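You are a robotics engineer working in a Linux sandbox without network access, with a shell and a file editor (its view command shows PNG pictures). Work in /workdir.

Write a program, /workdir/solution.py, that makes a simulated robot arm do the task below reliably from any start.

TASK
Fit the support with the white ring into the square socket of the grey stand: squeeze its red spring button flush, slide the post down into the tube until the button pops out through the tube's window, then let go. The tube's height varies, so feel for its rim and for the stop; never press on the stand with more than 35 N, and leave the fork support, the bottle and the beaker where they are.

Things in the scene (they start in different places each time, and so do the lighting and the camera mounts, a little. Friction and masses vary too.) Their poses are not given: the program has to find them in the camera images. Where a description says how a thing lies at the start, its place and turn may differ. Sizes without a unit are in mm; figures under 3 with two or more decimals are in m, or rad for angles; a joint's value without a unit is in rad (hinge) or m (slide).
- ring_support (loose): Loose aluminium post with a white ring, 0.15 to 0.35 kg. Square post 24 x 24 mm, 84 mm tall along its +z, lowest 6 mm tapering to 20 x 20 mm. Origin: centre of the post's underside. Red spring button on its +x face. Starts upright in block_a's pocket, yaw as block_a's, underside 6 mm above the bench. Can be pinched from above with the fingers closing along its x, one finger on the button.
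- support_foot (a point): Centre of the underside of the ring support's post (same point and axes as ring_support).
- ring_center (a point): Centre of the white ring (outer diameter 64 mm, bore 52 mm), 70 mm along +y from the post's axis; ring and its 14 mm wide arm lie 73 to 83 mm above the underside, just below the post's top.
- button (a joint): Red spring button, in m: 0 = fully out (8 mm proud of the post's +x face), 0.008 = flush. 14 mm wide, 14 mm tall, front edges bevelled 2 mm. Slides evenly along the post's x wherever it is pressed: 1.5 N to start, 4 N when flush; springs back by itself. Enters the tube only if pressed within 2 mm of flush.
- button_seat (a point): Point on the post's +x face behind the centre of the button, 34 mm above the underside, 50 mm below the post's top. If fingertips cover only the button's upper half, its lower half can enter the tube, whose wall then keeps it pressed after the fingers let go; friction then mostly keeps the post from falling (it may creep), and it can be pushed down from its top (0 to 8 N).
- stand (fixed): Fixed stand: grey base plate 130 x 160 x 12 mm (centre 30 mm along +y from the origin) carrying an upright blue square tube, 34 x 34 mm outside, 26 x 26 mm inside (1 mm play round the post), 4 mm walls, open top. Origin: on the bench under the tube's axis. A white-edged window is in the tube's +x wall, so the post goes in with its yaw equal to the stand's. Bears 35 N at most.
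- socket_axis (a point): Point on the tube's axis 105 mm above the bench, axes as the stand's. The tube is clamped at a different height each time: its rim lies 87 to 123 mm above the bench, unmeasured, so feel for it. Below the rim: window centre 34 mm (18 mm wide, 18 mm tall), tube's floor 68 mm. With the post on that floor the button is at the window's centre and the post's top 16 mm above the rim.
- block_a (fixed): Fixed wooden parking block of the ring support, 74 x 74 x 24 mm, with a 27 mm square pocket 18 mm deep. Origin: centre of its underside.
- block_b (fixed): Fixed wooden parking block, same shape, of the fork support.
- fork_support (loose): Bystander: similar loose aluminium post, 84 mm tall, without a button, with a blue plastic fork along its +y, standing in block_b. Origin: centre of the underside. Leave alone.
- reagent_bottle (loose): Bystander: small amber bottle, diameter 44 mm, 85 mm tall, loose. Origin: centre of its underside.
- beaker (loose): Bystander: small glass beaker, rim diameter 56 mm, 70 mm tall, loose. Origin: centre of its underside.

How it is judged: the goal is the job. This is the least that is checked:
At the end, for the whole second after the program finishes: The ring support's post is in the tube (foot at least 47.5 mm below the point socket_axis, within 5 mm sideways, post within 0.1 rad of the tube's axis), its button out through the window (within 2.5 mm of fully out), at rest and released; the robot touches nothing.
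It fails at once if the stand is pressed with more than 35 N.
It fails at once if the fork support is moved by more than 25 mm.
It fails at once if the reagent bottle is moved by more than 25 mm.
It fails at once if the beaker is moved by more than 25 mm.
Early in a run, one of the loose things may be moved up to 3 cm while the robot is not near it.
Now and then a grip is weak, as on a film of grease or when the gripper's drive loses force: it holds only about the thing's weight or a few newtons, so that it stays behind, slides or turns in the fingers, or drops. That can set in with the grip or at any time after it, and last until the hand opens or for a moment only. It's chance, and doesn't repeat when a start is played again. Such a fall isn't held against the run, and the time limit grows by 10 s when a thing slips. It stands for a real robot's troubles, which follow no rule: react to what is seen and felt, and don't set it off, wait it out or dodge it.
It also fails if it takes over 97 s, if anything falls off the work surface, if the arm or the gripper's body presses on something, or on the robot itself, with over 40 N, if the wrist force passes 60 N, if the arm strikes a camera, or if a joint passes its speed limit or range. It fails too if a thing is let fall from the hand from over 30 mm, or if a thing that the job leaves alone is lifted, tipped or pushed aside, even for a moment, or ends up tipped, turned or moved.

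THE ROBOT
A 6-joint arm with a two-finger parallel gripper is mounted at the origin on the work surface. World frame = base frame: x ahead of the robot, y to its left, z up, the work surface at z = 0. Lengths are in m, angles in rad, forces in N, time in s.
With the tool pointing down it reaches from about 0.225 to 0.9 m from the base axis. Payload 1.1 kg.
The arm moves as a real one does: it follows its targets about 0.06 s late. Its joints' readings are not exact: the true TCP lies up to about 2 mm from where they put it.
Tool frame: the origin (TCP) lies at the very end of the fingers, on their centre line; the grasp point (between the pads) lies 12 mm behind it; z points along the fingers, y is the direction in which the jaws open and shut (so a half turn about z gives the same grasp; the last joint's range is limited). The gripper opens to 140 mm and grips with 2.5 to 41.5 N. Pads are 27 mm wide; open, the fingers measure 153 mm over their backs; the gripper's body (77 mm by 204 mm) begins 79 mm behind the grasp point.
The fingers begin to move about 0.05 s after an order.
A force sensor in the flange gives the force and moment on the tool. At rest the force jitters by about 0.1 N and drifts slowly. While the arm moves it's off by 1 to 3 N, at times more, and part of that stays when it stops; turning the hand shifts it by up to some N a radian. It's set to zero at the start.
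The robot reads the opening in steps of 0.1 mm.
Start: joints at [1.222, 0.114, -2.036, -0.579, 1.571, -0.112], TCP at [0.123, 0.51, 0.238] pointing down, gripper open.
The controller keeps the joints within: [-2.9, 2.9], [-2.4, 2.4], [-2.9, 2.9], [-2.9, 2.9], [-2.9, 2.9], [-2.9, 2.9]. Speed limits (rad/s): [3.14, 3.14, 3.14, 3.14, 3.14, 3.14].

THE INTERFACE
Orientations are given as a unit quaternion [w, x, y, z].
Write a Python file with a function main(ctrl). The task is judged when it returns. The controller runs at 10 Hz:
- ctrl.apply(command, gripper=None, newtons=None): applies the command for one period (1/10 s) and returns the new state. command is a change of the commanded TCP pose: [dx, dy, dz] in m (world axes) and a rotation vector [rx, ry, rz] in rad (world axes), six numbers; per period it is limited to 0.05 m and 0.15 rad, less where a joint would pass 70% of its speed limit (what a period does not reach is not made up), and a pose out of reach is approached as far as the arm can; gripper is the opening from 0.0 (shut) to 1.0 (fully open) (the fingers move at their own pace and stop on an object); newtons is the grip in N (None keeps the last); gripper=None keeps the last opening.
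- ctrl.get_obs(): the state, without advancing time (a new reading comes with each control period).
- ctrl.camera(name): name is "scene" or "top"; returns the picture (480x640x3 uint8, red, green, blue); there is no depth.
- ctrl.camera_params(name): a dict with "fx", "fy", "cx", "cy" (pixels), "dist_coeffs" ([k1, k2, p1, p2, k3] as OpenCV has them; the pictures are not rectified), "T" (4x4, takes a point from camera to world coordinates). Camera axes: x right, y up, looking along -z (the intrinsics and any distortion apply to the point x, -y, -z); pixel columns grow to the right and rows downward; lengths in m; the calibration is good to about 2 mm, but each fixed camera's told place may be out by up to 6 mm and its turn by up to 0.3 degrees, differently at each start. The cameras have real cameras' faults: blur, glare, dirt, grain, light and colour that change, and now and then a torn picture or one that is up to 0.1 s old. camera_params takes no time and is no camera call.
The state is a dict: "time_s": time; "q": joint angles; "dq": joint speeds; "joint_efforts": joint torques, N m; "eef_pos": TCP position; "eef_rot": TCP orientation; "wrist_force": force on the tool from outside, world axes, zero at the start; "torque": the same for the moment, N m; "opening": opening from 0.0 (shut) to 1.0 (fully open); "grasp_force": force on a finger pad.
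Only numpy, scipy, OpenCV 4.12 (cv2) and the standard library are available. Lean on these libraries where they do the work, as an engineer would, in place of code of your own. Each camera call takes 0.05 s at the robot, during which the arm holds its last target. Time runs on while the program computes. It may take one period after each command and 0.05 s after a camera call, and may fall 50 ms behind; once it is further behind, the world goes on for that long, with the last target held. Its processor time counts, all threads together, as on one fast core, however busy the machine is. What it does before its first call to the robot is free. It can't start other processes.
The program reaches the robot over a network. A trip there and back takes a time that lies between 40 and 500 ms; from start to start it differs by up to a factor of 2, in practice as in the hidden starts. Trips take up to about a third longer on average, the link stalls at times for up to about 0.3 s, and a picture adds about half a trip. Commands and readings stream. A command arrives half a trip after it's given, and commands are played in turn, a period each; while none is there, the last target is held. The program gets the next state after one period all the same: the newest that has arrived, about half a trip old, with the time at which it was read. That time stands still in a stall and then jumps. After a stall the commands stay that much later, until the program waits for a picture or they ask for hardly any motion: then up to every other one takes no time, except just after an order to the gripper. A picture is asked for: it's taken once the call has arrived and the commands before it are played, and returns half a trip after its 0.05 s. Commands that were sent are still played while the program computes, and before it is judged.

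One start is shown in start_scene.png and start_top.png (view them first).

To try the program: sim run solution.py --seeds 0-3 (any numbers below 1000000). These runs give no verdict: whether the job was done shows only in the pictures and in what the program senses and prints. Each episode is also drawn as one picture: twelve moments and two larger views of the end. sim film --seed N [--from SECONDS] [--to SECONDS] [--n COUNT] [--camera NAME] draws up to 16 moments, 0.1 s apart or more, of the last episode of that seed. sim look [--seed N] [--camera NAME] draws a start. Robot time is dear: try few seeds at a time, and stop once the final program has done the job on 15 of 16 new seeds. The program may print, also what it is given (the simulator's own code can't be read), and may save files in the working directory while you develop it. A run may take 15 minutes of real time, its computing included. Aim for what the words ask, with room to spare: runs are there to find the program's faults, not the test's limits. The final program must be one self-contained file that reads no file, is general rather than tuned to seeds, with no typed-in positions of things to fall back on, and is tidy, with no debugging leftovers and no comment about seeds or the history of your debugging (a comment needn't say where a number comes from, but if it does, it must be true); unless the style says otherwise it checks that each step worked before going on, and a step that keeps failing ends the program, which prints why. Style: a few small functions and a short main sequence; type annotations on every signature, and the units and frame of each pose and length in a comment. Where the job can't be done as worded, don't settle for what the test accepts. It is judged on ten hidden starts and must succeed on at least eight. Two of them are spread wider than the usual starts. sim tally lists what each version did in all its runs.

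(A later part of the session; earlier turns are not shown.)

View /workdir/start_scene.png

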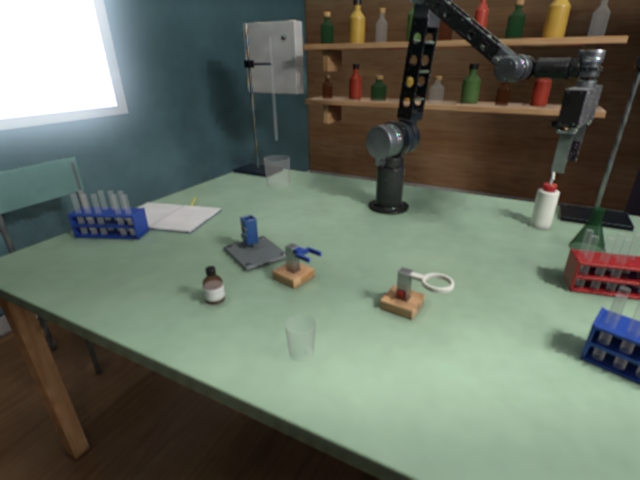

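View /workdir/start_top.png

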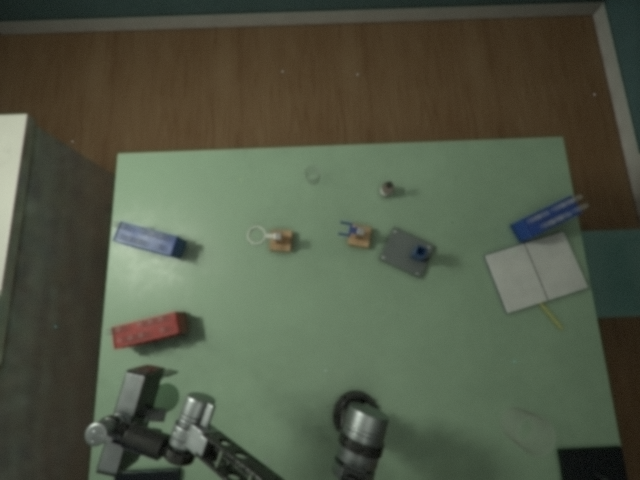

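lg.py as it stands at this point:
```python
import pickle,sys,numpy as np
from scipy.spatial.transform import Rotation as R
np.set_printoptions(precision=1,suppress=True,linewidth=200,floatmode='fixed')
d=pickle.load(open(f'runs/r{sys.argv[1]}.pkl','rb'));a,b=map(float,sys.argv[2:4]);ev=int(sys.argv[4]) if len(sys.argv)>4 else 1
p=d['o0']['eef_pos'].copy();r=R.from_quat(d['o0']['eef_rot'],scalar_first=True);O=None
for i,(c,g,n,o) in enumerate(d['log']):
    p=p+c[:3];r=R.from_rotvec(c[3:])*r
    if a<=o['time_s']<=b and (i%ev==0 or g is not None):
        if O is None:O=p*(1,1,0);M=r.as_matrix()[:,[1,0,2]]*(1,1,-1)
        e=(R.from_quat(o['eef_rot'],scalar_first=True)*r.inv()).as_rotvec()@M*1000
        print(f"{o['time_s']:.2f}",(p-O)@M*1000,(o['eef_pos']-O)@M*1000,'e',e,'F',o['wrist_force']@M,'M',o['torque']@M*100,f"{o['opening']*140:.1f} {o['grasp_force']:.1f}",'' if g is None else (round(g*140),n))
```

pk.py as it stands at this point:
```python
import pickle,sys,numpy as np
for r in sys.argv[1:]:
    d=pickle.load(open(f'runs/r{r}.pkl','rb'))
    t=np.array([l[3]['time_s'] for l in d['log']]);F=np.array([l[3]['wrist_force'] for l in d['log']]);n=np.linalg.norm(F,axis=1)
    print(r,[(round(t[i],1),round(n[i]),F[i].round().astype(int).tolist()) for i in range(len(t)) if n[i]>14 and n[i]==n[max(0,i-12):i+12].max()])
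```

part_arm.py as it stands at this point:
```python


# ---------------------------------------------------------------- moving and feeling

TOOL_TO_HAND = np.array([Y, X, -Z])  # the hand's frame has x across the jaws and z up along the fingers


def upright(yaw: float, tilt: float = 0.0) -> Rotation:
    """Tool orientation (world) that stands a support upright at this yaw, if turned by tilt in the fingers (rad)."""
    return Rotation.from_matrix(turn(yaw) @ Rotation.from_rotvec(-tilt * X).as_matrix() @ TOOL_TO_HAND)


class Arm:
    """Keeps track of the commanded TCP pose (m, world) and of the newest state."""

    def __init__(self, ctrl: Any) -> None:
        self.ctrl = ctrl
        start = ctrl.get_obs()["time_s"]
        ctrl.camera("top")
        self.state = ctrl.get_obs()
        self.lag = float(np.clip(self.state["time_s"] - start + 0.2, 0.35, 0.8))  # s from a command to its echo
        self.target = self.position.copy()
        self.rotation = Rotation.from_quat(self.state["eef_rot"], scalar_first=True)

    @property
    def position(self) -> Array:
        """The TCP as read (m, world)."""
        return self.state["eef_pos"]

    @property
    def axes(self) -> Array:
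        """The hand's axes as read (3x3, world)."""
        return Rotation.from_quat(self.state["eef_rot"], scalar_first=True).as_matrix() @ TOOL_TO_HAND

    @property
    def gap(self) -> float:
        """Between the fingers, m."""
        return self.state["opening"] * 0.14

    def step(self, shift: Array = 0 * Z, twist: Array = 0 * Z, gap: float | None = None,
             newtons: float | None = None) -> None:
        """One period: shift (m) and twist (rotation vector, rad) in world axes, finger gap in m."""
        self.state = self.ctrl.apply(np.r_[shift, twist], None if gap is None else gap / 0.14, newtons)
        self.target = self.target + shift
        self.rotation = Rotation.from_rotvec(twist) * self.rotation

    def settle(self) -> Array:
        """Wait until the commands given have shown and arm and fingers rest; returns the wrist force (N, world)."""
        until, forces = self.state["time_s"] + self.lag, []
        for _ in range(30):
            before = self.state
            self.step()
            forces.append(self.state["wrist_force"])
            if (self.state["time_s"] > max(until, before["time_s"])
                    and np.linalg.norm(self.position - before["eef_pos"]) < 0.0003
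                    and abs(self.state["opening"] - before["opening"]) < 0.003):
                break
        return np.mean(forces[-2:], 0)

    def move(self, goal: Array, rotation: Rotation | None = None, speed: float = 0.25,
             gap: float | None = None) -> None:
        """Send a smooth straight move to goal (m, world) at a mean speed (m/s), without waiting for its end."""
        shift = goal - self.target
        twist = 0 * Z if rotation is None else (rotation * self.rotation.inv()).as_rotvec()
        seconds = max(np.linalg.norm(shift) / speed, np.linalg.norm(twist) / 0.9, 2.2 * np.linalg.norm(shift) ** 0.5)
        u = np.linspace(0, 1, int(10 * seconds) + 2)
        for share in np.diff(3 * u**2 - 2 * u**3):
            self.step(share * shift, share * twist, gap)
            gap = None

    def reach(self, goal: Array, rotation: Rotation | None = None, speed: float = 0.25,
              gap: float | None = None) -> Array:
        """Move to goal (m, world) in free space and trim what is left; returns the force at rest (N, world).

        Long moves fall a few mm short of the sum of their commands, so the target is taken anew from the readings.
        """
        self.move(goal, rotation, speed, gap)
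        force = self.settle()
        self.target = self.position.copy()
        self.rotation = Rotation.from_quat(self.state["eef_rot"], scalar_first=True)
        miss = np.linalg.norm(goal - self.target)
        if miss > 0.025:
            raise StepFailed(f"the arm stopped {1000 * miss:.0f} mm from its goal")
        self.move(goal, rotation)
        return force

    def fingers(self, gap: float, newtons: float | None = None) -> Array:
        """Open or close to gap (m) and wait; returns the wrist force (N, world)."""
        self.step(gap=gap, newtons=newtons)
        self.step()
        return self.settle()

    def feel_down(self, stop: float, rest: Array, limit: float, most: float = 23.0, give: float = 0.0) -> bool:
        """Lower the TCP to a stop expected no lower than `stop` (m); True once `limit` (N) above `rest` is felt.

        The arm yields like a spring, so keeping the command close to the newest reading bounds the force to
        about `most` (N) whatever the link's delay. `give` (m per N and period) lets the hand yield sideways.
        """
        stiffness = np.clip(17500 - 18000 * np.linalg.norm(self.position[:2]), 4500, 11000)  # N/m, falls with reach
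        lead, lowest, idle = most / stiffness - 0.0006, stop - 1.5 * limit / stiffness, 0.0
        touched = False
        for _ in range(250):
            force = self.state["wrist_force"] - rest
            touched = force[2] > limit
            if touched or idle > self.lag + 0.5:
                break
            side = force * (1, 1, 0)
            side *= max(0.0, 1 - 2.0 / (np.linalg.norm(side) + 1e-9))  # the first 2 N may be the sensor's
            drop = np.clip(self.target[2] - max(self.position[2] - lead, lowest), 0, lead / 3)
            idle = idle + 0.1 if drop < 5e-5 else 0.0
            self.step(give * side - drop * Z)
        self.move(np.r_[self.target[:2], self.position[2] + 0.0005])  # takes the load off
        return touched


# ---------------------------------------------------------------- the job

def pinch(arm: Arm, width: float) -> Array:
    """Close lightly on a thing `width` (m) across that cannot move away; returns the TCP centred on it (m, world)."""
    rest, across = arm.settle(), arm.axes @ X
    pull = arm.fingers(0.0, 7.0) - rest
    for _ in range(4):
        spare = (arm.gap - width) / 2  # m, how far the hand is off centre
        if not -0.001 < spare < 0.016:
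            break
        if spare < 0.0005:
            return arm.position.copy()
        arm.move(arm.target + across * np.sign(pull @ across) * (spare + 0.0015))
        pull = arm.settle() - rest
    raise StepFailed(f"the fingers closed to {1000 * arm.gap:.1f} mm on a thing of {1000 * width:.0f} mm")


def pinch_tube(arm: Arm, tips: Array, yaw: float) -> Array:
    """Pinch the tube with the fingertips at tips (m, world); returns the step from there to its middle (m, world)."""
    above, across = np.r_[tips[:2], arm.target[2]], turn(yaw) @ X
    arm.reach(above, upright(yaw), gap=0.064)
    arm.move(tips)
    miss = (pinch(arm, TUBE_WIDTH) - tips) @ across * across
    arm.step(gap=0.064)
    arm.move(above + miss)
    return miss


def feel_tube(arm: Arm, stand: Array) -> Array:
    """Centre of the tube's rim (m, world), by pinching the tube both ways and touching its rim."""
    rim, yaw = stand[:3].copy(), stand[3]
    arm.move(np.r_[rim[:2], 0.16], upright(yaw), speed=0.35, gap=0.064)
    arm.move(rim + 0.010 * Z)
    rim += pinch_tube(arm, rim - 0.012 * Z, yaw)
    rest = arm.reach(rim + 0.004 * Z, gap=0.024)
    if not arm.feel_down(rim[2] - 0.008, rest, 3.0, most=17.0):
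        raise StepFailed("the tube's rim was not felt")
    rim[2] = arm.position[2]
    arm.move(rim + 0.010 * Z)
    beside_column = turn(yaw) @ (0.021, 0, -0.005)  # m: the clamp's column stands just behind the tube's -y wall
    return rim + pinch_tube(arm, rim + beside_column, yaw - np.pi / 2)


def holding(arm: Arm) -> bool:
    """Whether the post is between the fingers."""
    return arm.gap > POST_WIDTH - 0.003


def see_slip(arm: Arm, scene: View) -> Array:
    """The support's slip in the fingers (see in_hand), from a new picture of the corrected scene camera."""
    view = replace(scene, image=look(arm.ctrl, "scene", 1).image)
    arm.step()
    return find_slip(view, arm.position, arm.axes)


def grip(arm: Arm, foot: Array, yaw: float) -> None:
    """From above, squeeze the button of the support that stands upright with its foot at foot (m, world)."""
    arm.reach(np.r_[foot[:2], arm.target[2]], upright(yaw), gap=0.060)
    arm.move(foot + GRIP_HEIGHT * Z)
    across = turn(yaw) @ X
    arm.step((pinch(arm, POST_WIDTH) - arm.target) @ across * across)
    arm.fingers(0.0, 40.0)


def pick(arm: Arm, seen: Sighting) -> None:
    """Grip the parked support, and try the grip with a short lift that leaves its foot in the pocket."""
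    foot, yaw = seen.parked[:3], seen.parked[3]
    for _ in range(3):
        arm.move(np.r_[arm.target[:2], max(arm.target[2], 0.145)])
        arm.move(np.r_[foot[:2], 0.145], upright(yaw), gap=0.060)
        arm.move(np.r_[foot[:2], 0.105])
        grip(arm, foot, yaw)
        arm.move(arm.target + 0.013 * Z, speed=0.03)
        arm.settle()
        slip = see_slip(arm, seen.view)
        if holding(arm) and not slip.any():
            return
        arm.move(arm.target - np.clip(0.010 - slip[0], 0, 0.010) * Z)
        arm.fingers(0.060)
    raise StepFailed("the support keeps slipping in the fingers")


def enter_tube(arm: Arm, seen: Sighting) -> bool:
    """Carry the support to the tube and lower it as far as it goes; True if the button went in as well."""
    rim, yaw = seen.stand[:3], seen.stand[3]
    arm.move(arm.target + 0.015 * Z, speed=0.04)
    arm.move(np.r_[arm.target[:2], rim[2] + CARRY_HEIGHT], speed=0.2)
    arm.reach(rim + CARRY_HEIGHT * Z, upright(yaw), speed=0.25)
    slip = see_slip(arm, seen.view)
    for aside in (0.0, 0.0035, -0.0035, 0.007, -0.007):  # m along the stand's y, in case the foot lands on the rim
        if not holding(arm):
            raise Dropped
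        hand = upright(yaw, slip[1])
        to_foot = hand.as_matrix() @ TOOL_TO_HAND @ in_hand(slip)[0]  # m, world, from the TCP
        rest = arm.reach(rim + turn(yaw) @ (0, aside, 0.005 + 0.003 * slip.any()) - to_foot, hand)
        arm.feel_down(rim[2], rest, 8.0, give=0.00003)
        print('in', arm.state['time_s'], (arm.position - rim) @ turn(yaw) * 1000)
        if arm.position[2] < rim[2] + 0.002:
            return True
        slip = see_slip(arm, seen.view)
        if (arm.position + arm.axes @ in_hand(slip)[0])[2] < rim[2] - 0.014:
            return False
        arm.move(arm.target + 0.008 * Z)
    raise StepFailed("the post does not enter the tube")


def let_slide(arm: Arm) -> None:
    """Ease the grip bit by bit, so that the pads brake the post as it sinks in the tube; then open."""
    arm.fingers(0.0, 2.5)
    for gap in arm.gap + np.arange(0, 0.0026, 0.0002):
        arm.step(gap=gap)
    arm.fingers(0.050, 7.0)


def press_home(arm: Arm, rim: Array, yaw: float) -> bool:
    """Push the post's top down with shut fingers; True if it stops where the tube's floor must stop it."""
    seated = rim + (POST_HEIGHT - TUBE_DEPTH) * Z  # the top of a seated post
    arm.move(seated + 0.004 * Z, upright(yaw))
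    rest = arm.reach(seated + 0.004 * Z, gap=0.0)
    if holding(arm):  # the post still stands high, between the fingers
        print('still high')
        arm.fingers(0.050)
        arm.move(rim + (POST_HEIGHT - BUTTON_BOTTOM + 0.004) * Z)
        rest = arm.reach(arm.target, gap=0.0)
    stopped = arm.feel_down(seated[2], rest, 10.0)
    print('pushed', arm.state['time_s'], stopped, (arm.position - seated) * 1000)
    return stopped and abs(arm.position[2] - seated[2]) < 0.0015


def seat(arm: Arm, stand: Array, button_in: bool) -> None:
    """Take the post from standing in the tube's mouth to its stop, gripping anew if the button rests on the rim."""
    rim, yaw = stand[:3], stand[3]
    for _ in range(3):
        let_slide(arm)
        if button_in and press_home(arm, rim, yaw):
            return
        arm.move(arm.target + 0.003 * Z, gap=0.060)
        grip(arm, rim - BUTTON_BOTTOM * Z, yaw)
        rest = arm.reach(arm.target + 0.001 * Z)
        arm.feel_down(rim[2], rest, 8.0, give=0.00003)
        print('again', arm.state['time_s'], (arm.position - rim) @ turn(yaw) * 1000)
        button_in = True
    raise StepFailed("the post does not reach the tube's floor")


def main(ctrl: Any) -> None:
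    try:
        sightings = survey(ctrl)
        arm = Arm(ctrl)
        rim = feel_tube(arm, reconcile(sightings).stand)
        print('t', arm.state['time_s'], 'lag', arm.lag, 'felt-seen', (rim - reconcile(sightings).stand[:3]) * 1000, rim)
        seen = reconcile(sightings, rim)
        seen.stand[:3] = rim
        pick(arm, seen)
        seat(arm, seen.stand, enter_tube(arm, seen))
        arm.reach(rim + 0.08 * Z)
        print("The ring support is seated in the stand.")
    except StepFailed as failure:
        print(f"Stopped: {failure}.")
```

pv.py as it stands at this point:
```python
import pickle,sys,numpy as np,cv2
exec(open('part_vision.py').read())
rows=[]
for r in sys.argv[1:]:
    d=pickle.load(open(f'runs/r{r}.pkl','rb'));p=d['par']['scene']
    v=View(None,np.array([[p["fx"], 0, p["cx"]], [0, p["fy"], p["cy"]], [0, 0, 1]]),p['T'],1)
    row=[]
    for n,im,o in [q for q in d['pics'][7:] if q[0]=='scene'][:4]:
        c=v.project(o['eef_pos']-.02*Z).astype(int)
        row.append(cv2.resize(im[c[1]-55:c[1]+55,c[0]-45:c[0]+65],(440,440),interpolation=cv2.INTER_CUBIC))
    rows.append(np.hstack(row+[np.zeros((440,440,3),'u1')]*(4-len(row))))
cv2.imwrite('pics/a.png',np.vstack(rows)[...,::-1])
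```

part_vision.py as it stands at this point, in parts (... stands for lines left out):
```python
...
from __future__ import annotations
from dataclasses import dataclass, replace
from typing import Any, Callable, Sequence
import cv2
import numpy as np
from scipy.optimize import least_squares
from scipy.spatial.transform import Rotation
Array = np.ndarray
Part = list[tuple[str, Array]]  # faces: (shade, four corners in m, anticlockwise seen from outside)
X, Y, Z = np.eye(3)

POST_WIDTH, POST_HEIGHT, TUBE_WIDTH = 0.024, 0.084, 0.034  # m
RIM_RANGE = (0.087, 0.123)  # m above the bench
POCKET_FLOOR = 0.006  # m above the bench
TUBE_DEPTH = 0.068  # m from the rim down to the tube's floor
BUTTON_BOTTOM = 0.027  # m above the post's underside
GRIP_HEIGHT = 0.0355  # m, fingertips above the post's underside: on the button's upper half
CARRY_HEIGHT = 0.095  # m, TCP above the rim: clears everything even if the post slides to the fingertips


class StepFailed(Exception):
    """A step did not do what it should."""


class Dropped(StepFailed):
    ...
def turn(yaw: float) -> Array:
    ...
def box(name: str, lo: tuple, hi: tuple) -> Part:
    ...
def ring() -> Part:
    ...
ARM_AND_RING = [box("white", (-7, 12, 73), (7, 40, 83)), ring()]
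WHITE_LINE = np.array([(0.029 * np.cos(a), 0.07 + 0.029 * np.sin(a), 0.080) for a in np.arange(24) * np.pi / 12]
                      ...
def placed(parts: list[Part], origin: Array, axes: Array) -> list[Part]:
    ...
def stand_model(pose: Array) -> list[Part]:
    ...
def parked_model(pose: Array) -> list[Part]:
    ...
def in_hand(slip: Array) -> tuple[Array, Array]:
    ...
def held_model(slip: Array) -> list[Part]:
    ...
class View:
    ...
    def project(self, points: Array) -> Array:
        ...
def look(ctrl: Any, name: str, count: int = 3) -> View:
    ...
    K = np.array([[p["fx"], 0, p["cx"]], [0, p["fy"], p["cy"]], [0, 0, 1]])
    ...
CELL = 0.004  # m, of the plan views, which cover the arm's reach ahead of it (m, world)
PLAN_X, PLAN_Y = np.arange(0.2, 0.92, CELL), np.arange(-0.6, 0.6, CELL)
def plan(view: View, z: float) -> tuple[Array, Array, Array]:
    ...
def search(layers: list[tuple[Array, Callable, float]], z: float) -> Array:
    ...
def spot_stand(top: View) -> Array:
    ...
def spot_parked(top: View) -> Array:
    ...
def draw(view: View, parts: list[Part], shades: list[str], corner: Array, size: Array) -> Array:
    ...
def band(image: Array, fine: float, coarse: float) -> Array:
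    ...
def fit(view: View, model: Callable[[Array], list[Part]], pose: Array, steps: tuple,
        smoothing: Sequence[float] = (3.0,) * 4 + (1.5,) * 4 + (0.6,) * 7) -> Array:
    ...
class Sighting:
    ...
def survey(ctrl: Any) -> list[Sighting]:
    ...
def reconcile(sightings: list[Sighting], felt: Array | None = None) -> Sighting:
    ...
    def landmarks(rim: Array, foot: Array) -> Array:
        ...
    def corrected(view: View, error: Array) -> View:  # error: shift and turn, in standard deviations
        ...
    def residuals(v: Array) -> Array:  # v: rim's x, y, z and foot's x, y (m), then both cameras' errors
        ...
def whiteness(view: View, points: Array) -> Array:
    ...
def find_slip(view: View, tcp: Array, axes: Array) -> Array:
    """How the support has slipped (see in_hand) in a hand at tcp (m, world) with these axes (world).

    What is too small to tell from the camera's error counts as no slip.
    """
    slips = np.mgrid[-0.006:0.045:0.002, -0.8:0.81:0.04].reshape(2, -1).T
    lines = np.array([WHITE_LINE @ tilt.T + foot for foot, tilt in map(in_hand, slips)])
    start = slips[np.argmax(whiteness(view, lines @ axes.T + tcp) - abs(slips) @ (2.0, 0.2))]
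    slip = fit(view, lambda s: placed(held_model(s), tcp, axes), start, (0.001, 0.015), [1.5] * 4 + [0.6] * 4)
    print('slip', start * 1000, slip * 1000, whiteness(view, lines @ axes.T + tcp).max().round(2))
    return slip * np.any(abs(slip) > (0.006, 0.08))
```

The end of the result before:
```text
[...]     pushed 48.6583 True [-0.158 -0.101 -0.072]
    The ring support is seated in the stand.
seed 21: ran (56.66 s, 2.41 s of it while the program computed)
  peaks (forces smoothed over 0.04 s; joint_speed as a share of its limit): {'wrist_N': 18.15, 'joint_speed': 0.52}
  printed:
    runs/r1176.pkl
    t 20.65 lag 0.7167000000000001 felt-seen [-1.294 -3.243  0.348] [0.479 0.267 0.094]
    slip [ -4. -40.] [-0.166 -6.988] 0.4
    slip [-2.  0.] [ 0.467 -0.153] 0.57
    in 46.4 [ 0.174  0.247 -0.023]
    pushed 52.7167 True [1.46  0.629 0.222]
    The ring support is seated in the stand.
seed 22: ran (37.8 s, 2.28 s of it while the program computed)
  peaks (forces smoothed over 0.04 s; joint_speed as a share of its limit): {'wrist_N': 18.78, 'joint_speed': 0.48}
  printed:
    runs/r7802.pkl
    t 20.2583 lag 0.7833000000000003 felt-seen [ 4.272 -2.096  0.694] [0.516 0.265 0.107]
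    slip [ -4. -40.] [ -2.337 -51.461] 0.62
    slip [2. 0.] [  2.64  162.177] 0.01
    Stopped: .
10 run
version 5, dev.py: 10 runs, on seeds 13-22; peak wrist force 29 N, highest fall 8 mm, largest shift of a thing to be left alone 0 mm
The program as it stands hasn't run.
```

```bash
cd /workdir; python3 lg.py 7802 27.5 38 2 | cut -c1-150; python3 pk.py 6520 9327| sed 's/np.float64//g'; ls pics | grep _22; sim film --seed 22 --from 30 --to 36 --n 12 --camera scene
```

```text
27.57 [ 0.0 -0.1 41.0] [-0.1  0.7 42.1] e [ 2.4 -0.9 -0.4] F [-0.2 -0.4  2.2] M [-0.6 -2.6  1.2] 23.9 40.0 
27.78 [ 0.0 -0.1 41.0] [-0.1  0.7 42.1] e [ 2.4 -0.6 -0.3] F [-0.1  0.4  2.1] M [8.7 3.3 0.5] 23.9 40.0 
27.98 [ 0.0 -0.1 41.0] [ 0.0  0.6 42.1] e [ 1.9 -0.4 -0.1] F [-1.0  0.1  3.2] M [11.9 23.4  1.2] 23.9 40.0 
28.14 [ 0.0 -0.1 41.0] [ 0.2  0.5 42.1] e [ 1.8 -0.6 -0.0] F [-1.5  0.1  4.2] M [13.7 27.5  0.8] 23.9 40.0 
28.37 [ 0.0 -0.1 42.3] [ 0.4  0.5 42.1] e [ 1.7 -0.7 -0.0] F [-1.5  0.3  4.9] M [15.7 32.4  0.9] 23.9 40.0 
28.57 [ 0.0 -0.1 49.4] [ 0.4  0.5 42.1] e [ 1.7 -0.8  0.0] F [-2.0  0.0  5.7] M [17.2 33.7  3.0] 23.9 40.0 
28.77 [ 0.0 -0.1 54.0] [-0.6  1.1 42.3] e [4.4 3.6 0.0] F [-0.1 -1.1 -4.3] M [-12.4 -27.6   5.0] 23.9 40.0 
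28.98 [ 0.0 -0.1 54.0] [-0.6  1.3 50.5] e [3.8 2.4 0.3] F [ 1.0 -0.1 -2.2] M [  1.3 -14.1   1.0] 23.9 40.0 
29.15 [ 0.0 -0.1 54.0] [-0.3  1.0 54.5] e [2.5 0.9 0.3] F [-0.8 -0.5 -2.3] M [-1.0  2.4  2.9] 23.9 40.0 
29.37 [ 0.0 -0.1 54.0] [-0.1  0.9 54.7] e [2.2 0.5 0.3] F [-1.0 -0.8 -2.3] M [-3.0  1.2  4.2] 23.9 40.0 
29.58 [ 0.0 -0.1 54.0] [ 0.1  0.8 54.8] e [2.1 0.2 0.3] F [-0.3 -1.1 -2.8] M [-3.9  1.1  4.0] 23.9 40.0 
30.27 [ 0.0 -0.1 56.3] [ 0.6  0.6 55.2] e [ 1.9 -0.9  0.2] F [-0.9 -0.7 -0.9] M [-3.0  7.1  3.6] 24.0 15.4 
30.48 [ 0.0 -0.2 66.6] [ 0.6  0.6 55.2] e [ 1.8 -1.0  0.2] F [-0.9 -0.7 -1.1] M [-1.4  8.0  3.1] 24.0 15.4 
30.68 [ 0.0 -0.2 73.5] [ 0.1  0.9 61.6] e [2.8 0.7 0.2] F [-0.9 -0.6 -0.6] M [-1.5 11.8  2.5] 24.0 15.4 
30.88 [  0.0  -0.2 103.4] [ 0.6  0.6 70.6] e [ 1.4 -1.8  0.2] F [ 0.2 -0.7 -1.7] M [-2.0 -7.3  0.7] 24.0 15.4 
31.07 [  0.0  -0.3 146.3] [-0.7  1.1 82.4] e [ 4.2  3.0 -0.1] F [ 1.0 -0.6 -1.7] M [-1.3 -3.0  1.4] 23.9 15.4 
31.28 [  0.1  -0.4 184.9] [  0.4   0.3 122.9] e [ 2.0 -0.7 -0.2] F [-0.5  0.2 -0.1] M [2.2 2.4 0.6] 0.6 0.0 
31.48 [  0.1  -0.5 201.6] [  0.8  -0.0 165.4] e [ 0.6 -3.1 -0.1] F [-0.0 -1.3  1.0] M [-1.0  2.0  3.0] 0.4 0.0 
31.68 [ -1.4  10.4 201.7] [  1.1  -0.3 198.2] e [-0.6 -5.2 -5.1] F [-0.9 -0.1 -0.2] M [-1.9  1.8  1.8] 0.4 0.0 
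31.88 [ -5.4  40.6 201.7] [  0.2   1.3 203.7] e [  0.9  -2.4 -19.7] F [ 0.0 -1.7  0.3] M [-8.7 -0.1  3.4] 0.4 0.0 
32.05 [-11.5  86.5 201.9] [ -2.7  17.2 201.6] e [  3.2   1.8 -33.8] F [-0.6 -0.8 -0.1] M [-2.7  1.9  2.2] 0.4 0.0 
32.28 [-19.2 144.3 202.0] [ -7.9  60.5 202.5] e [  2.3   0.3 -39.0] F [ 0.2 -1.9 -0.2] M [-6.7 -0.7  0.6] 0.4 0.0 
32.45 [-28.0 210.4 202.1] [-13.5 103.0 202.7] e [  2.3   0.2 -49.6] F [ 0.9 -1.6  0.4] M [-2.5 -0.8  2.2] 0.4 0.0 
32.68 [-37.4 281.1 202.3] [-23.1 174.2 203.0] e [  2.2   0.0 -49.3] F [ 0.4 -1.7  0.4] M [-3.4  1.1  3.2] 0.4 0.0 
32.88 [-47.0 352.7 202.5] [-32.4 242.7 203.3] e [  2.3  -0.1 -50.5] F [ 0.6 -1.0 -1.0] M [-2.1  0.9  0.6] 0.4 0.0 
33.08 [-56.1 421.5 202.6] [-42.0 314.2 203.5] e [  2.4  -0.2 -48.9] F [ 1.6 -1.7  0.2] M [-1.9  2.6  4.0] 0.4 0.0 
33.24 [-64.5 483.9 202.8] [-50.3 370.4 203.7] e [  2.6  -0.7 -51.4] F [-0.8 -0.1 -0.7] M [-1.2  2.5  2.9] 0.4 0.0 
33.48 [-71.4 536.2 202.9] [-60.7 448.7 204.1] e [  3.0  -1.5 -39.1] F [ 0.7 -0.0 -0.6] M [0.2 0.3 3.6] 0.4 0.0 
33.67 [-76.5 574.7 203.0] [-68.7 507.4 204.1] e [  3.2  -1.1 -29.5] F [ 1.1 -0.6  1.9] M [3.0 0.4 1.1] 0.4 0.0 
33.84 [-79.3 595.7 203.0] [-74.1 547.6 204.1] e [  3.2  -0.9 -20.4] F [-0.3 -0.8  1.4] M [0.2 1.1 0.7] 0.4 0.0 
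34.06 [-79.7 598.5 203.0] [-78.8 584.4 204.1] e [ 2.8 -0.4 -5.2] F [0.4 0.2 0.7] M [-0.4  1.4  1.6] 0.4 0.0 
34.28 [-79.7 598.5 203.0] [-79.9 599.1 203.8] e [2.3 0.2 0.5] F [0.0 0.3 0.4] M [3.0 3.6 1.4] 0.4 0.0 
34.44 [-79.7 598.5 203.0] [-79.9 599.3 203.8] e [2.0 0.3 0.3] F [ 0.1 -0.3  0.7] M [-1.4  0.5  1.0] 0.4 0.0 
34.67 [-79.7 598.5 203.0] [-79.8 599.4 203.8] e [2.1 0.3 0.3] F [ 0.1 -0.4  0.4] M [-0.9  0.2  2.6] 0.4 0.0 
34.88 [-79.7 598.5 203.0] [-79.7 599.4 204.0] e [2.2 0.0 0.3] F [ 0.8 -0.8  0.0] M [-1.9  0.6  1.1] 0.4 0.0 
35.49 [-79.9 598.5 202.6] [-79.6 599.2 203.4] e [ 1.9  0.3 -0.1] F [ 0.6 -0.5  0.6] M [-1.4 -0.2  2.2] 0.4 0.0 
6520 [((43.3), 18, [-9, 4, 15]), ((48.8), 30, [-16, 6, 25])]
9327 [((19.6), 22, [5, -16, -13]), ((46.5), 17, [-8, 6, 14]), ((52.2), 25, [-11, 8, 21])]
film_29_22.png
picture: /workdir/pics/part_0_22.png
```

View /workdir/pics/part_0_22.png

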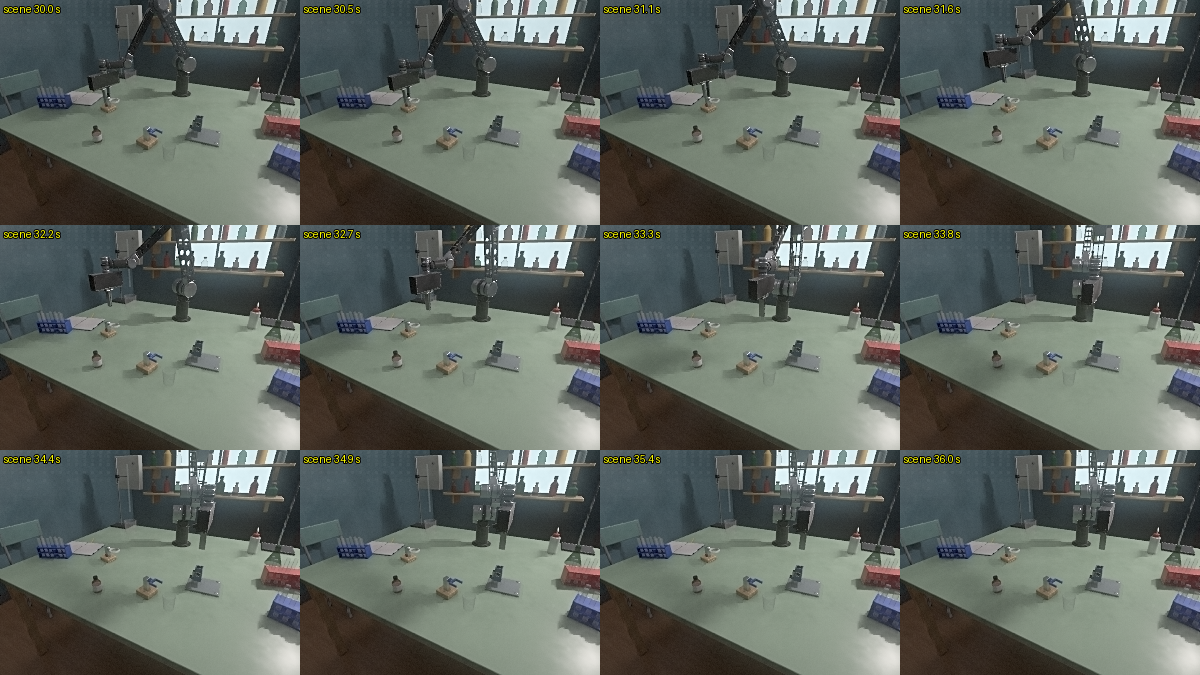

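```bash
cd /workdir; python3 lg.py 6520 45.6 49.4 | cut -c1-150; cat > st.py <<'E'
import pickle,glob,numpy as np
out=[]
for f in glob.glob('runs/*'):
    d=pickle.load(open(f,'rb'));L=d['log']
    t=np.array([l[3]['time_s'] for l in L]);F=np.array([l[3]['wrist_force'] for l in L]);P=np.array([l[3]['eef_pos'] for l in L]);C=np.cumsum([l[0][:3] for l in L],0)+d['o0']['eef_pos']
    gf=np.array([l[3]['grasp_force'] for l in L]);op=np.array([l[3]['opening'] for l in L])*140
    n=np.linalg.norm(F,axis=1)
    for i in range(30,len(t)):
        if F[i,2]>11 and n[i]==n[max(0,i-12):i+12].max() and op[i]<27:
            still=[j for j in range(20,i-8) if abs(C[j-8:j+1,2]-C[j,2]).max()<1e-6 and n[j]<5]
            j=still[-1]; off=P[j,2]-C[j,2]
            pen=(P[i,2]-C[i-12:i+1,2].min()-off)*1000
            out.append((np.hypot(*P[i,:2]),P[i,2],op[i],n[i],F[i,2],pen,n[i]/pen,off*1000))
    N=7;dip=[]
    for i,l in enumerate(L):
        if l[2] is not None: N=l[2];t0=t[i]
        if N==40 and t[i]-t0>1 and gf[i]<36 and op[i]>20: dip.append(round(t[i]-t0,1))
    if dip: print(f,dip)
np.set_printoptions(precision=2,suppress=True);print(np.array(sorted(out)))
E
python3 st.py
```

```text
45.65 [-0.0 -0.2 89.3] [-0.9  3.7 91.0] e [ 1.5 -1.4  0.1] F [-0.8 -0.4  1.2] M [-1.0 -1.1 -0.4] 47.2 0.0 
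45.77 [-0.0 -0.2 89.3] [-0.9  3.6 91.0] e [ 1.5 -1.4  0.1] F [-1.2 -0.1  1.4] M [-0.8 -1.4 -1.1] 49.7 0.0 
45.87 [-0.0 -0.2 89.3] [-0.9  3.7 91.0] e [ 1.5 -1.4  0.1] F [-0.9 -0.1  1.4] M [-2.0 -0.7 -0.4] 50.0 0.0 
45.96 [-0.0 -0.2 89.3] [-0.9  3.6 91.0] e [ 1.5 -1.4  0.1] F [-0.7 -0.2  1.6] M [-1.2 -0.9 -1.5] 50.0 0.0 
46.05 [-0.0 -0.2 92.3] [-0.9  3.7 91.0] e [ 1.5 -1.4  0.1] F [-0.8 -0.2  1.2] M [-1.5 -0.9 -1.5] 50.0 0.0 
46.17 [-0.0 -0.2 99.0] [-0.9  3.7 91.0] e [ 1.5 -1.4  0.1] F [-0.6 -0.4  1.4] M [-1.1 -1.1 -0.5] 50.0 0.0 
46.27 [ -0.0  -0.2 105.8] [-0.9  3.6 91.0] e [ 1.5 -1.4  0.1] F [-0.7 -0.3  1.1] M [-1.5 -1.1 -0.3] 50.0 0.0 
46.37 [ -0.0  -0.2 108.8] [-1.2  3.8 92.3] e [ 2.0 -0.4  0.1] F [-1.8 -0.4  0.4] M [-1.3  0.5 -2.1] 50.0 0.0 
46.47 [ -0.0  -0.2 108.8] [-1.5  4.0 97.3] e [2.6 0.7 0.1] F [-1.2  0.5  0.1] M [ 0.4  2.2 -3.0] 50.0 0.0 (0, None)
46.57 [ -0.0  -0.2 108.8] [ -1.1   3.7 105.1] e [ 1.5 -1.5  0.1] F [-0.4 -0.8  0.7] M [-1.8 -0.3 -1.9] 50.0 0.0 
46.64 [ -0.0  -0.2 108.8] [ -0.6   3.5 109.7] e [ 0.4 -3.6  0.1] F [-1.1  0.7  0.9] M [0.8 0.9 0.6] 50.0 0.0 
46.77 [ -0.0  -0.2 108.8] [ -0.8   3.6 111.4] e [ 0.7 -3.1  0.1] F [-1.6 -0.0 -0.3] M [ 0.5  3.0 -1.9] 42.5 0.0 
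46.84 [ -0.0  -0.2 108.8] [ -0.9   3.6 111.1] e [ 1.0 -2.5  0.1] F [-1.3 -0.3  0.3] M [-1.2  1.4 -1.7] 28.1 0.0 
46.96 [ -0.0  -0.2 108.8] [ -1.0   3.7 110.5] e [ 1.5 -1.4  0.1] F [-1.3  0.2  0.2] M [ 0.3  0.5 -0.9] 5.1 0.0 
47.06 [ -0.0  -0.2 108.8] [ -1.1   3.7 110.3] e [ 1.7 -1.1  0.1] F [-1.4  0.2  0.1] M [-0.7  1.1  0.0] 0.6 0.0 
47.17 [ -0.0  -0.2 108.8] [ -1.1   3.7 110.2] e [ 1.8 -0.9  0.1] F [-1.1  0.1  0.4] M [-1.4  1.5  0.6] 0.4 0.0 
47.25 [ -0.6   0.1 108.4] [ -1.1   3.7 110.2] e [ 1.8 -0.9  0.1] F [-1.2 -0.0  0.2] M [-0.2  1.2 -0.9] 0.4 0.0 
47.36 [ -0.6   0.1 107.7] [ -1.1   3.7 110.2] e [ 1.8 -0.8  0.1] F [-1.1 -0.4  0.2] M [-0.6  1.2 -1.2] 0.4 0.0 
47.46 [ -0.6   0.1 107.1] [ -1.3   3.8 110.1] e [ 2.0 -0.5  0.1] F [-1.6 -0.4  0.3] M [-0.6  1.0 -1.8] 0.4 0.0 
47.55 [ -0.6   0.1 106.7] [ -1.7   4.0 109.7] e [2.4 0.3 0.1] F [-0.9 -0.1  0.9] M [-1.6 -2.2 -1.2] 0.4 0.0 
47.67 [ -0.6   0.1 106.4] [ -2.4   4.4 109.0] e [2.7 0.9 0.1] F [-1.4 -0.2  1.9] M [-1.3 -1.4 -0.8] 0.4 0.0 
47.77 [ -0.6   0.1 105.7] [ -2.2   4.3 108.3] e [2.5 0.5 0.1] F [-0.5  0.0  1.6] M [-1.3 -1.6 -1.0] 0.4 0.0 
47.87 [ -0.6   0.1 105.1] [ -2.2   4.3 107.8] e [2.4 0.4 0.1] F [-0.7  0.3  0.7] M [-0.7  0.1  0.2] 0.4 0.0 
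47.97 [ -0.6   0.1 104.4] [ -2.1   4.2 107.5] e [2.3 0.2 0.1] F [-0.6 -0.3  0.5] M [-1.8  0.0 -2.1] 0.4 0.0 
48.06 [ -0.6   0.1 104.1] [ -2.0   4.2 107.2] e [ 2.1 -0.2  0.1] F [-1.3 -0.6  0.9] M [-1.3 -0.4 -0.3] 0.4 0.0 
48.16 [ -0.6   0.1 103.8] [ -2.1   4.2 106.5] e [ 2.1 -0.2  0.1] F [-0.7 -0.4  0.3] M [-1.6 -0.5 -1.3] 0.4 0.0 
48.27 [ -0.6   0.1 103.1] [ -2.0   4.2 105.9] e [ 1.9 -0.4  0.1] F [-4.8  0.0  6.6] M [18.2 71.2 -2.5] 0.4 3.1 
48.35 [ -0.6   0.1 102.7] [ -2.0   4.1 105.9] e [ 1.4 -1.0  0.1] F [-6.2  0.9  9.0] M [ 34.5 114.1  -1.9] 0.4 4.3 
48.47 [ -0.6   0.1 102.7] [ -1.9   4.0 105.8] e [ 1.0 -1.5  0.1] F [-8.8  1.5 12.5] M [ 53.0 158.1  -2.7] 0.4 6.0 
48.57 [ -0.6   0.1 103.8] [ -1.9   3.9 105.8] e [ 0.3 -2.3  0.1] F [-13.6   4.0  21.0] M [ 97.8 260.1  -2.1] 0.4 10.0 
48.66 [ -0.6   0.1 104.9] [ -1.8   3.9 105.8] e [-0.2 -3.1  0.1] F [-15.6   4.6  23.9] M [120.4 305.3  -1.8] 0.4 11.8 
48.76 [ -0.6   0.1 109.6] [ -1.8   3.9 105.8] e [-0.3 -3.4  0.1] F [-16.3   5.1  24.9] M [126.0 318.1  -2.3] 0.4 12.2 
48.85 [ -0.6   0.0 121.4] [ -1.9   3.9 105.8] e [-0.3 -3.4  0.1] F [-13.6   4.0  19.8] M [102.7 265.0  -2.8] 0.4 9.7 
48.94 [ -0.6   0.0 136.6] [ -2.0   4.0 105.9] e [ 0.3 -2.5  0.1] F [-3.8 -0.3  7.1] M [15.3 59.0 -1.7] 0.4 3.3 
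49.07 [ -0.6  -0.0 151.9] [ -3.3   4.8 107.1] e [3.8 3.4 0.1] F [-1.7 -0.9  0.1] M [-1.0  0.8 -2.8] 0.4 0.0 
49.17 [ -0.6  -0.1 163.7] [ -3.7   5.0 115.3] e [4.9 5.7 0.1] F [-0.9  0.5 -0.8] M [1.0 0.3 0.1] 0.4 0.0 
49.27 [ -0.6  -0.1 168.4] [ -3.2   4.7 130.1] e [3.9 3.6 0.1] F [-1.3  0.9 -0.8] M [1.1 1.8 0.9] 0.4 0.0 
49.36 [ -0.6  -0.1 168.4] [ -2.6   4.4 145.2] e [2.7 1.3 0.1] F [-0.7  0.6  1.2] M [ 0.7 -0.6  0.7] 0.4 0.0 
runs/r3341.pkl [np.float64(16.2), np.float64(16.3), np.float64(16.4), np.float64(16.5), np.float64(16.6), np.float64(16.7), np.float64(16.8), np.float64(16.9), np.float64(17.0), np.float64(17.1), np.float64(17.2), np.float64(17.3), np.float64(17.4), np.float64(17.5), np.float64(17.6), np.float64(17.7), np.float64(17.8), np.float64(17.9)]
runs/r7371.pkl [np.float64(12.7), np.float64(12.8), np.float64(12.9), np.float64(13.0), np.float64(13.1), np.float64(13.2), np.float64(13.3), np.float64(13.4), np.float64(13.5), np.float64(13.6), np.float64(13.7), np.float64(13.8), np.float64(13.9), np.float64(14.0), np.float64(14.1)]
runs/r7802.pkl [np.float64(2.9), np.float64(3.0), np.float64(3.1), np.float64(3.2), np.float64(3.3), np.float64(3.4), np.float64(3.5), np.float64(3.6), np.float64(3.7), np.float64(3.8)]
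[[ 0.42  0.1  24.14 26.1  23.26  1.78 14.66  0.42]
 [ 0.42  0.1  23.86 13.66 12.34  1.19 11.46  0.56]
 [ 0.42  0.12  0.42 11.3  11.28  1.64  6.88  0.62]
 [ 0.47  0.11  0.42 30.22 24.9   1.58 19.08  1.43]
 [ 0.47  0.09 23.86 17.85 14.65  1.26 14.15  1.07]
 [ 0.52  0.12  0.42 24.71 20.57  1.8  13.74  1.49]
 [ 0.52  0.11 23.86 16.72 13.58  1.49 11.22  1.05]
 [ 0.54  0.09 24.   23.43 18.93  2.26 10.35  0.49]
 [ 0.54  0.09 23.86 25.27 19.81  1.88 13.45  0.74]
 [ 0.54  0.11  0.42 12.46 11.94  2.65  4.7   0.72]
 [ 0.55  0.09 23.86 14.01 11.12  1.54  9.11  0.62]
 [ 0.55  0.11  0.42 12.77 12.62  2.18  5.85  1.11]
 [ 0.55  0.09 24.   14.58 12.51  1.6   9.11  0.32]
 [ 0.57  0.11 24.14 21.93 17.76  2.55  8.6   0.37]
 [ 0.57  0.11 23.86 26.58 20.69  2.98  8.91  0.73]
 [ 0.57  0.13  0.42 24.78 21.62  4.25  5.83  0.79]
 [ 0.57  0.11 24.   32.07 26.36  3.1  10.36  0.68]
 [ 0.57  0.11 23.86 22.08 17.1   2.16 10.23  0.58]
 [ 0.58  0.13  0.42 13.25 12.91  3.02  4.39  0.77]
 [ 0.58  0.09 24.14 24.56 20.35  2.22 11.05  0.85]
 [ 0.58  0.09 23.86 19.57 16.4   2.08  9.43  1.13]
 [ 0.58  0.11  0.42 21.27 18.25  2.3   9.26  1.51]
 [ 0.58  0.12 23.86 14.33 11.63  1.71  8.4   1.01]
 [ 0.58  0.13  0.42 19.37 15.87  2.11  9.19  1.69]
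 [ 0.61  0.1  24.14 28.84 23.74  3.18  9.08  0.68]
 [ 0.61  0.1  24.   20.92 15.99  3.29  6.36 -0.49]
 [ 0.61  0.12  0.42 16.96 15.63  3.22  5.27  0.73]
 [ 0.62  0.12 23.86 17.46 13.81  2.13  8.22  0.33]
 [ 0.62  0.13  0.42 12.58 12.19  2.56  4.91  1.27]
 [ 0.62  0.09 23.86 14.04 11.29  1.92  7.31  0.38]
 [ 0.63  0.09 24.   15.93 13.5   2.06  7.73  0.4 ]
 [ 0.64  0.12 24.14 14.1  11.46  1.94  7.26  1.09]
 [ 0.64  0.12 23.86 16.07 11.79  1.95  8.23  1.49]
 [ 0.64  0.14  0.42 13.22 11.75  2.61  5.07  1.75]
 [ 0.66  0.11 24.14 18.79 15.08  2.34  8.03  0.47]
 [ 0.69  0.09 24.14 18.81 14.92  1.98  9.48  0.95]
 [ 0.69  0.09 23.86 22.64 16.78  3.05  7.42  0.82]
 [ 0.69  0.11  0.42 20.45 17.18  4.15  4.93  0.89]
 [ 0.7   0.12  0.42 15.19 12.85  3.13  4.86  1.01]
 [ 0.7   0.11 24.   14.57 11.68  2.34  6.21  0.49]]
```

```bash
cd /workdir; python3 - <<'E'
s=open('part_arm.py').read()
a=s.index("    def feel_down(");b=s.index("        self.move(np.r_[self.target[:2], self.position[2] + 0.0005])")
s=s[:a]+'''    def feel_down(self, stop: float, rest: Array, limit: float, most: float, give: float = 0.0) -> bool:
        """Lower the TCP to a stop expected near the height `stop` (m); True once `limit` (N) above `rest` is felt.

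        The arm yields like a spring, so keeping the command close to the newest reading bounds the force to
        about `most` (N) whatever the link's delay. Below `stop` it only creeps.
        `give` (m per N and period) lets the hand yield to side forces.
        """
        stiffness = 6000 / np.linalg.norm(self.position[:2])  # N/m, against a contact that does not slide
        lead, touched = most / stiffness - 0.0003, False
        for _ in range(300):
            force = self.state["wrist_force"] - rest
            touched = force[2] > limit
            if touched or self.position[2] < stop - 0.006:
                break
            side = force * (1, 1, 0)
            side *= max(0.0, 1 - 2.0 / (np.linalg.norm(side) + 1e-9))  # the first 2 N may be the sensor's
            pace = np.clip(self.target[2] - stop, 0.00012, lead / 3)  # m per period
            self.step(give * side - Z * np.clip(self.target[2] - self.position[2] + lead, 0, pace))
'''+s[b:]
s=s.replace("arm.feel_down(rim[2] - 0.008, rest, 3.0, most=17.0)","arm.feel_down(rim[2], rest, 3.0, most=20.0)")
s=s.replace("arm.feel_down(rim[2], rest, 8.0, give","arm.feel_down(rim[2], rest, 7.0, most=30.0, give")
s=s.replace("arm.feel_down(seated[2], rest, 10.0)","arm.feel_down(seated[2], rest, 10.0, most=26.0)")
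s=s.replace("arm.fingers(0.0, 7.0) - rest","arm.fingers(0.0, 6.0) - rest")
s=s.replace("    arm.move(seated + 0.004 * Z, upright(yaw))","    arm.move(seated + 0.008 * Z, upright(yaw))")
s=s.replace('''        arm.move(rim + (POST_HEIGHT - BUTTON_BOTTOM + 0.004) * Z)
        rest = arm.reach(arm.target, gap=0.0)''','''        arm.move(rim + (POST_HEIGHT - BUTTON_BOTTOM + 0.012) * Z)
        arm.settle()
        rest = arm.reach(arm.target - 0.009 * Z, gap=0.0)''')
s=s.replace("rest = arm.reach(arm.target + 0.001 * Z)","rest = arm.settle()")
s=s.replace('''    for _ in range(3):
        arm.move(np.r_[arm.target[:2], max''','''    for tries_left in (2, 1, 0):
        arm.move(np.r_[arm.target[:2], max''')
s=s.replace('''        if holding(arm) and not slip.any():
''','''        if holding(arm) and arm.state["grasp_force"] > 0.8 * GRIP_FORCE and not (slip.any() and tries_left):
''').replace("arm.fingers(0.0, 40.0)","arm.fingers(0.0, GRIP_FORCE)")
s=s.replace('''    arm.reach(rim + CARRY_HEIGHT * Z, upright(yaw), speed=0.25)
    slip = see_slip(arm, seen.view)
''','''    check_held(arm)
    arm.reach(rim + CARRY_HEIGHT * Z, upright(yaw), speed=0.25)
    slip = see_slip(arm, seen.view)
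''').replace('''        if not holding(arm):
            raise Dropped
''','''        check_held(arm)
''').replace('''        if arm.position[2] < rim[2] + 0.002:''','''        check_held(arm)
        if arm.position[2] < rim[2] + 0.002:''')
s=s.replace('''def see_slip(''','''def check_held(arm: Arm) -> None:
    """Raise Dropped unless the post is between the fingers."""
    if not holding(arm):
        raise Dropped("the support slipped out of the fingers")


def see_slip(''')
a=s.index("def main(")
s=s[:a]+'''def fell_into_tube(arm: Arm, seen: Sighting) -> bool:
    """After a drop, look where the support is: True if in the tube, False if back in its pocket."""
    rim = seen.stand[:3]
    arm.reach(np.r_[arm.target[:2], rim[2] + CARRY_HEIGHT], upright(seen.stand[3]), gap=0.060)
    view = replace(seen.view, image=look(arm.ctrl, "scene").image)
    places = [(seen.parked[:3], seen.parked[3]), (rim - BUTTON_BOTTOM * Z, seen.stand[3]),
              (rim - TUBE_DEPTH * Z, seen.stand[3])]
    leans = Rotation.from_rotvec(np.mgrid[-1:2, -1:2, -1:2].reshape(3, -1).T * 0.05).as_matrix()
    scores = [whiteness(view, WHITE_LINE @ leans @ turn(yaw).T + foot).max() for foot, yaw in places]
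    print('where', scores)
    if max(scores) < 0.1:
        raise StepFailed("the support fell and is neither in its pocket nor in the tube")
    return bool(np.argmax(scores))


def bring_to_tube(arm: Arm, seen: Sighting) -> bool:
    """Get the post's foot into the tube, starting again after a drop; True if the button may be in as well."""
    for _ in range(3):
        pick(arm, seen)
        try:
            button_in = enter_tube(arm, seen)
        except Dropped:
            if fell_into_tube(arm, seen):
                arm.reach(seen.stand[:3] + 0.07 * Z)
                return True
        else:
            let_slide(arm)
            return button_in
    raise StepFailed("the support keeps slipping out of the fingers")


'''+s[a:]
s=s.replace('''        pick(arm, seen)
        seat(arm, seen.stand, enter_tube(arm, seen))''','''        button_in = bring_to_tube(arm, seen)
        seat(arm, seen.stand, button_in)''')
s=s.replace('''        let_slide(arm)
        if button_in and press''','''        if button_in and press''').replace('''        button_in = True
    raise''','''        let_slide(arm)
        button_in = True
    raise''')
open('part_arm.py','w').write(s)
s=open('part_vision.py').read()
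s=s.replace("CARRY_HEIGHT = ","GRIP_FORCE = 40.0  # N\nCARRY_HEIGHT = ")
a=s.index("    slips = np.mgrid")
s=s[:a]+'''    def match(slips: Array) -> Array:
        return whiteness(view, np.array([WHITE_LINE @ tilt.T + foot for foot, tilt in map(in_hand, slips)]) @ axes.T + tcp)

    guesses = np.mgrid[-0.004:0.045:0.002, -0.8:0.81:0.04].reshape(2, -1).T
    start = guesses[np.argmax(match(guesses) - abs(guesses) @ (2.0, 0.2))]
    slip = fit(view, lambda s: placed(held_model(s), tcp, axes), start, (0.001, 0.015), [1.5] * 4 + [0.6] * 4)
    slipped, unslipped = match(np.array([slip, 0 * slip]))
    print('slip', start * 1000, slip * 1000, slipped, unslipped)
    return slip * ((slip[0] > 0.005 or abs(slip[1]) > 0.07) and slipped > unslipped + 0.05)
'''
open('part_vision.py','w').write(s)
E
python3 - <<'E'
import pickle,numpy as np,cv2
exec(open('/workdir/part_vision.py').read())
rows=[]
for r in '5653 4328 6967 1878 2901 9327 8508 6520'.split():
    d=pickle.load(open(f'/workdir/runs/r{r}.pkl','rb'));p=d['par']['scene']
    v=View(None,np.array([[p["fx"], 0, p["cx"]], [0, p["fy"], p["cy"]], [0, 0, 1]]),p['T'],1)
    row=[]
    for (n,im,o),dz in zip([q for q in d['pics'][7:] if q[0]=='scene'][:3],(0.02,.01,-.09)):
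        c=v.project(o['eef_pos']+dz*Z).astype(int)
        row.append(cv2.resize(im[c[1]-36:c[1]+36,c[0]-26:c[0]+46],(290,290),interpolation=cv2.INTER_CUBIC))
    rows.append(np.hstack(row))
cv2.imwrite('/workdir/pics/a.png',np.hstack([np.vstack(rows[:4]),np.vstack(rows[4:])])[...,::-1])
E
```

View /workdir/pics/a.png

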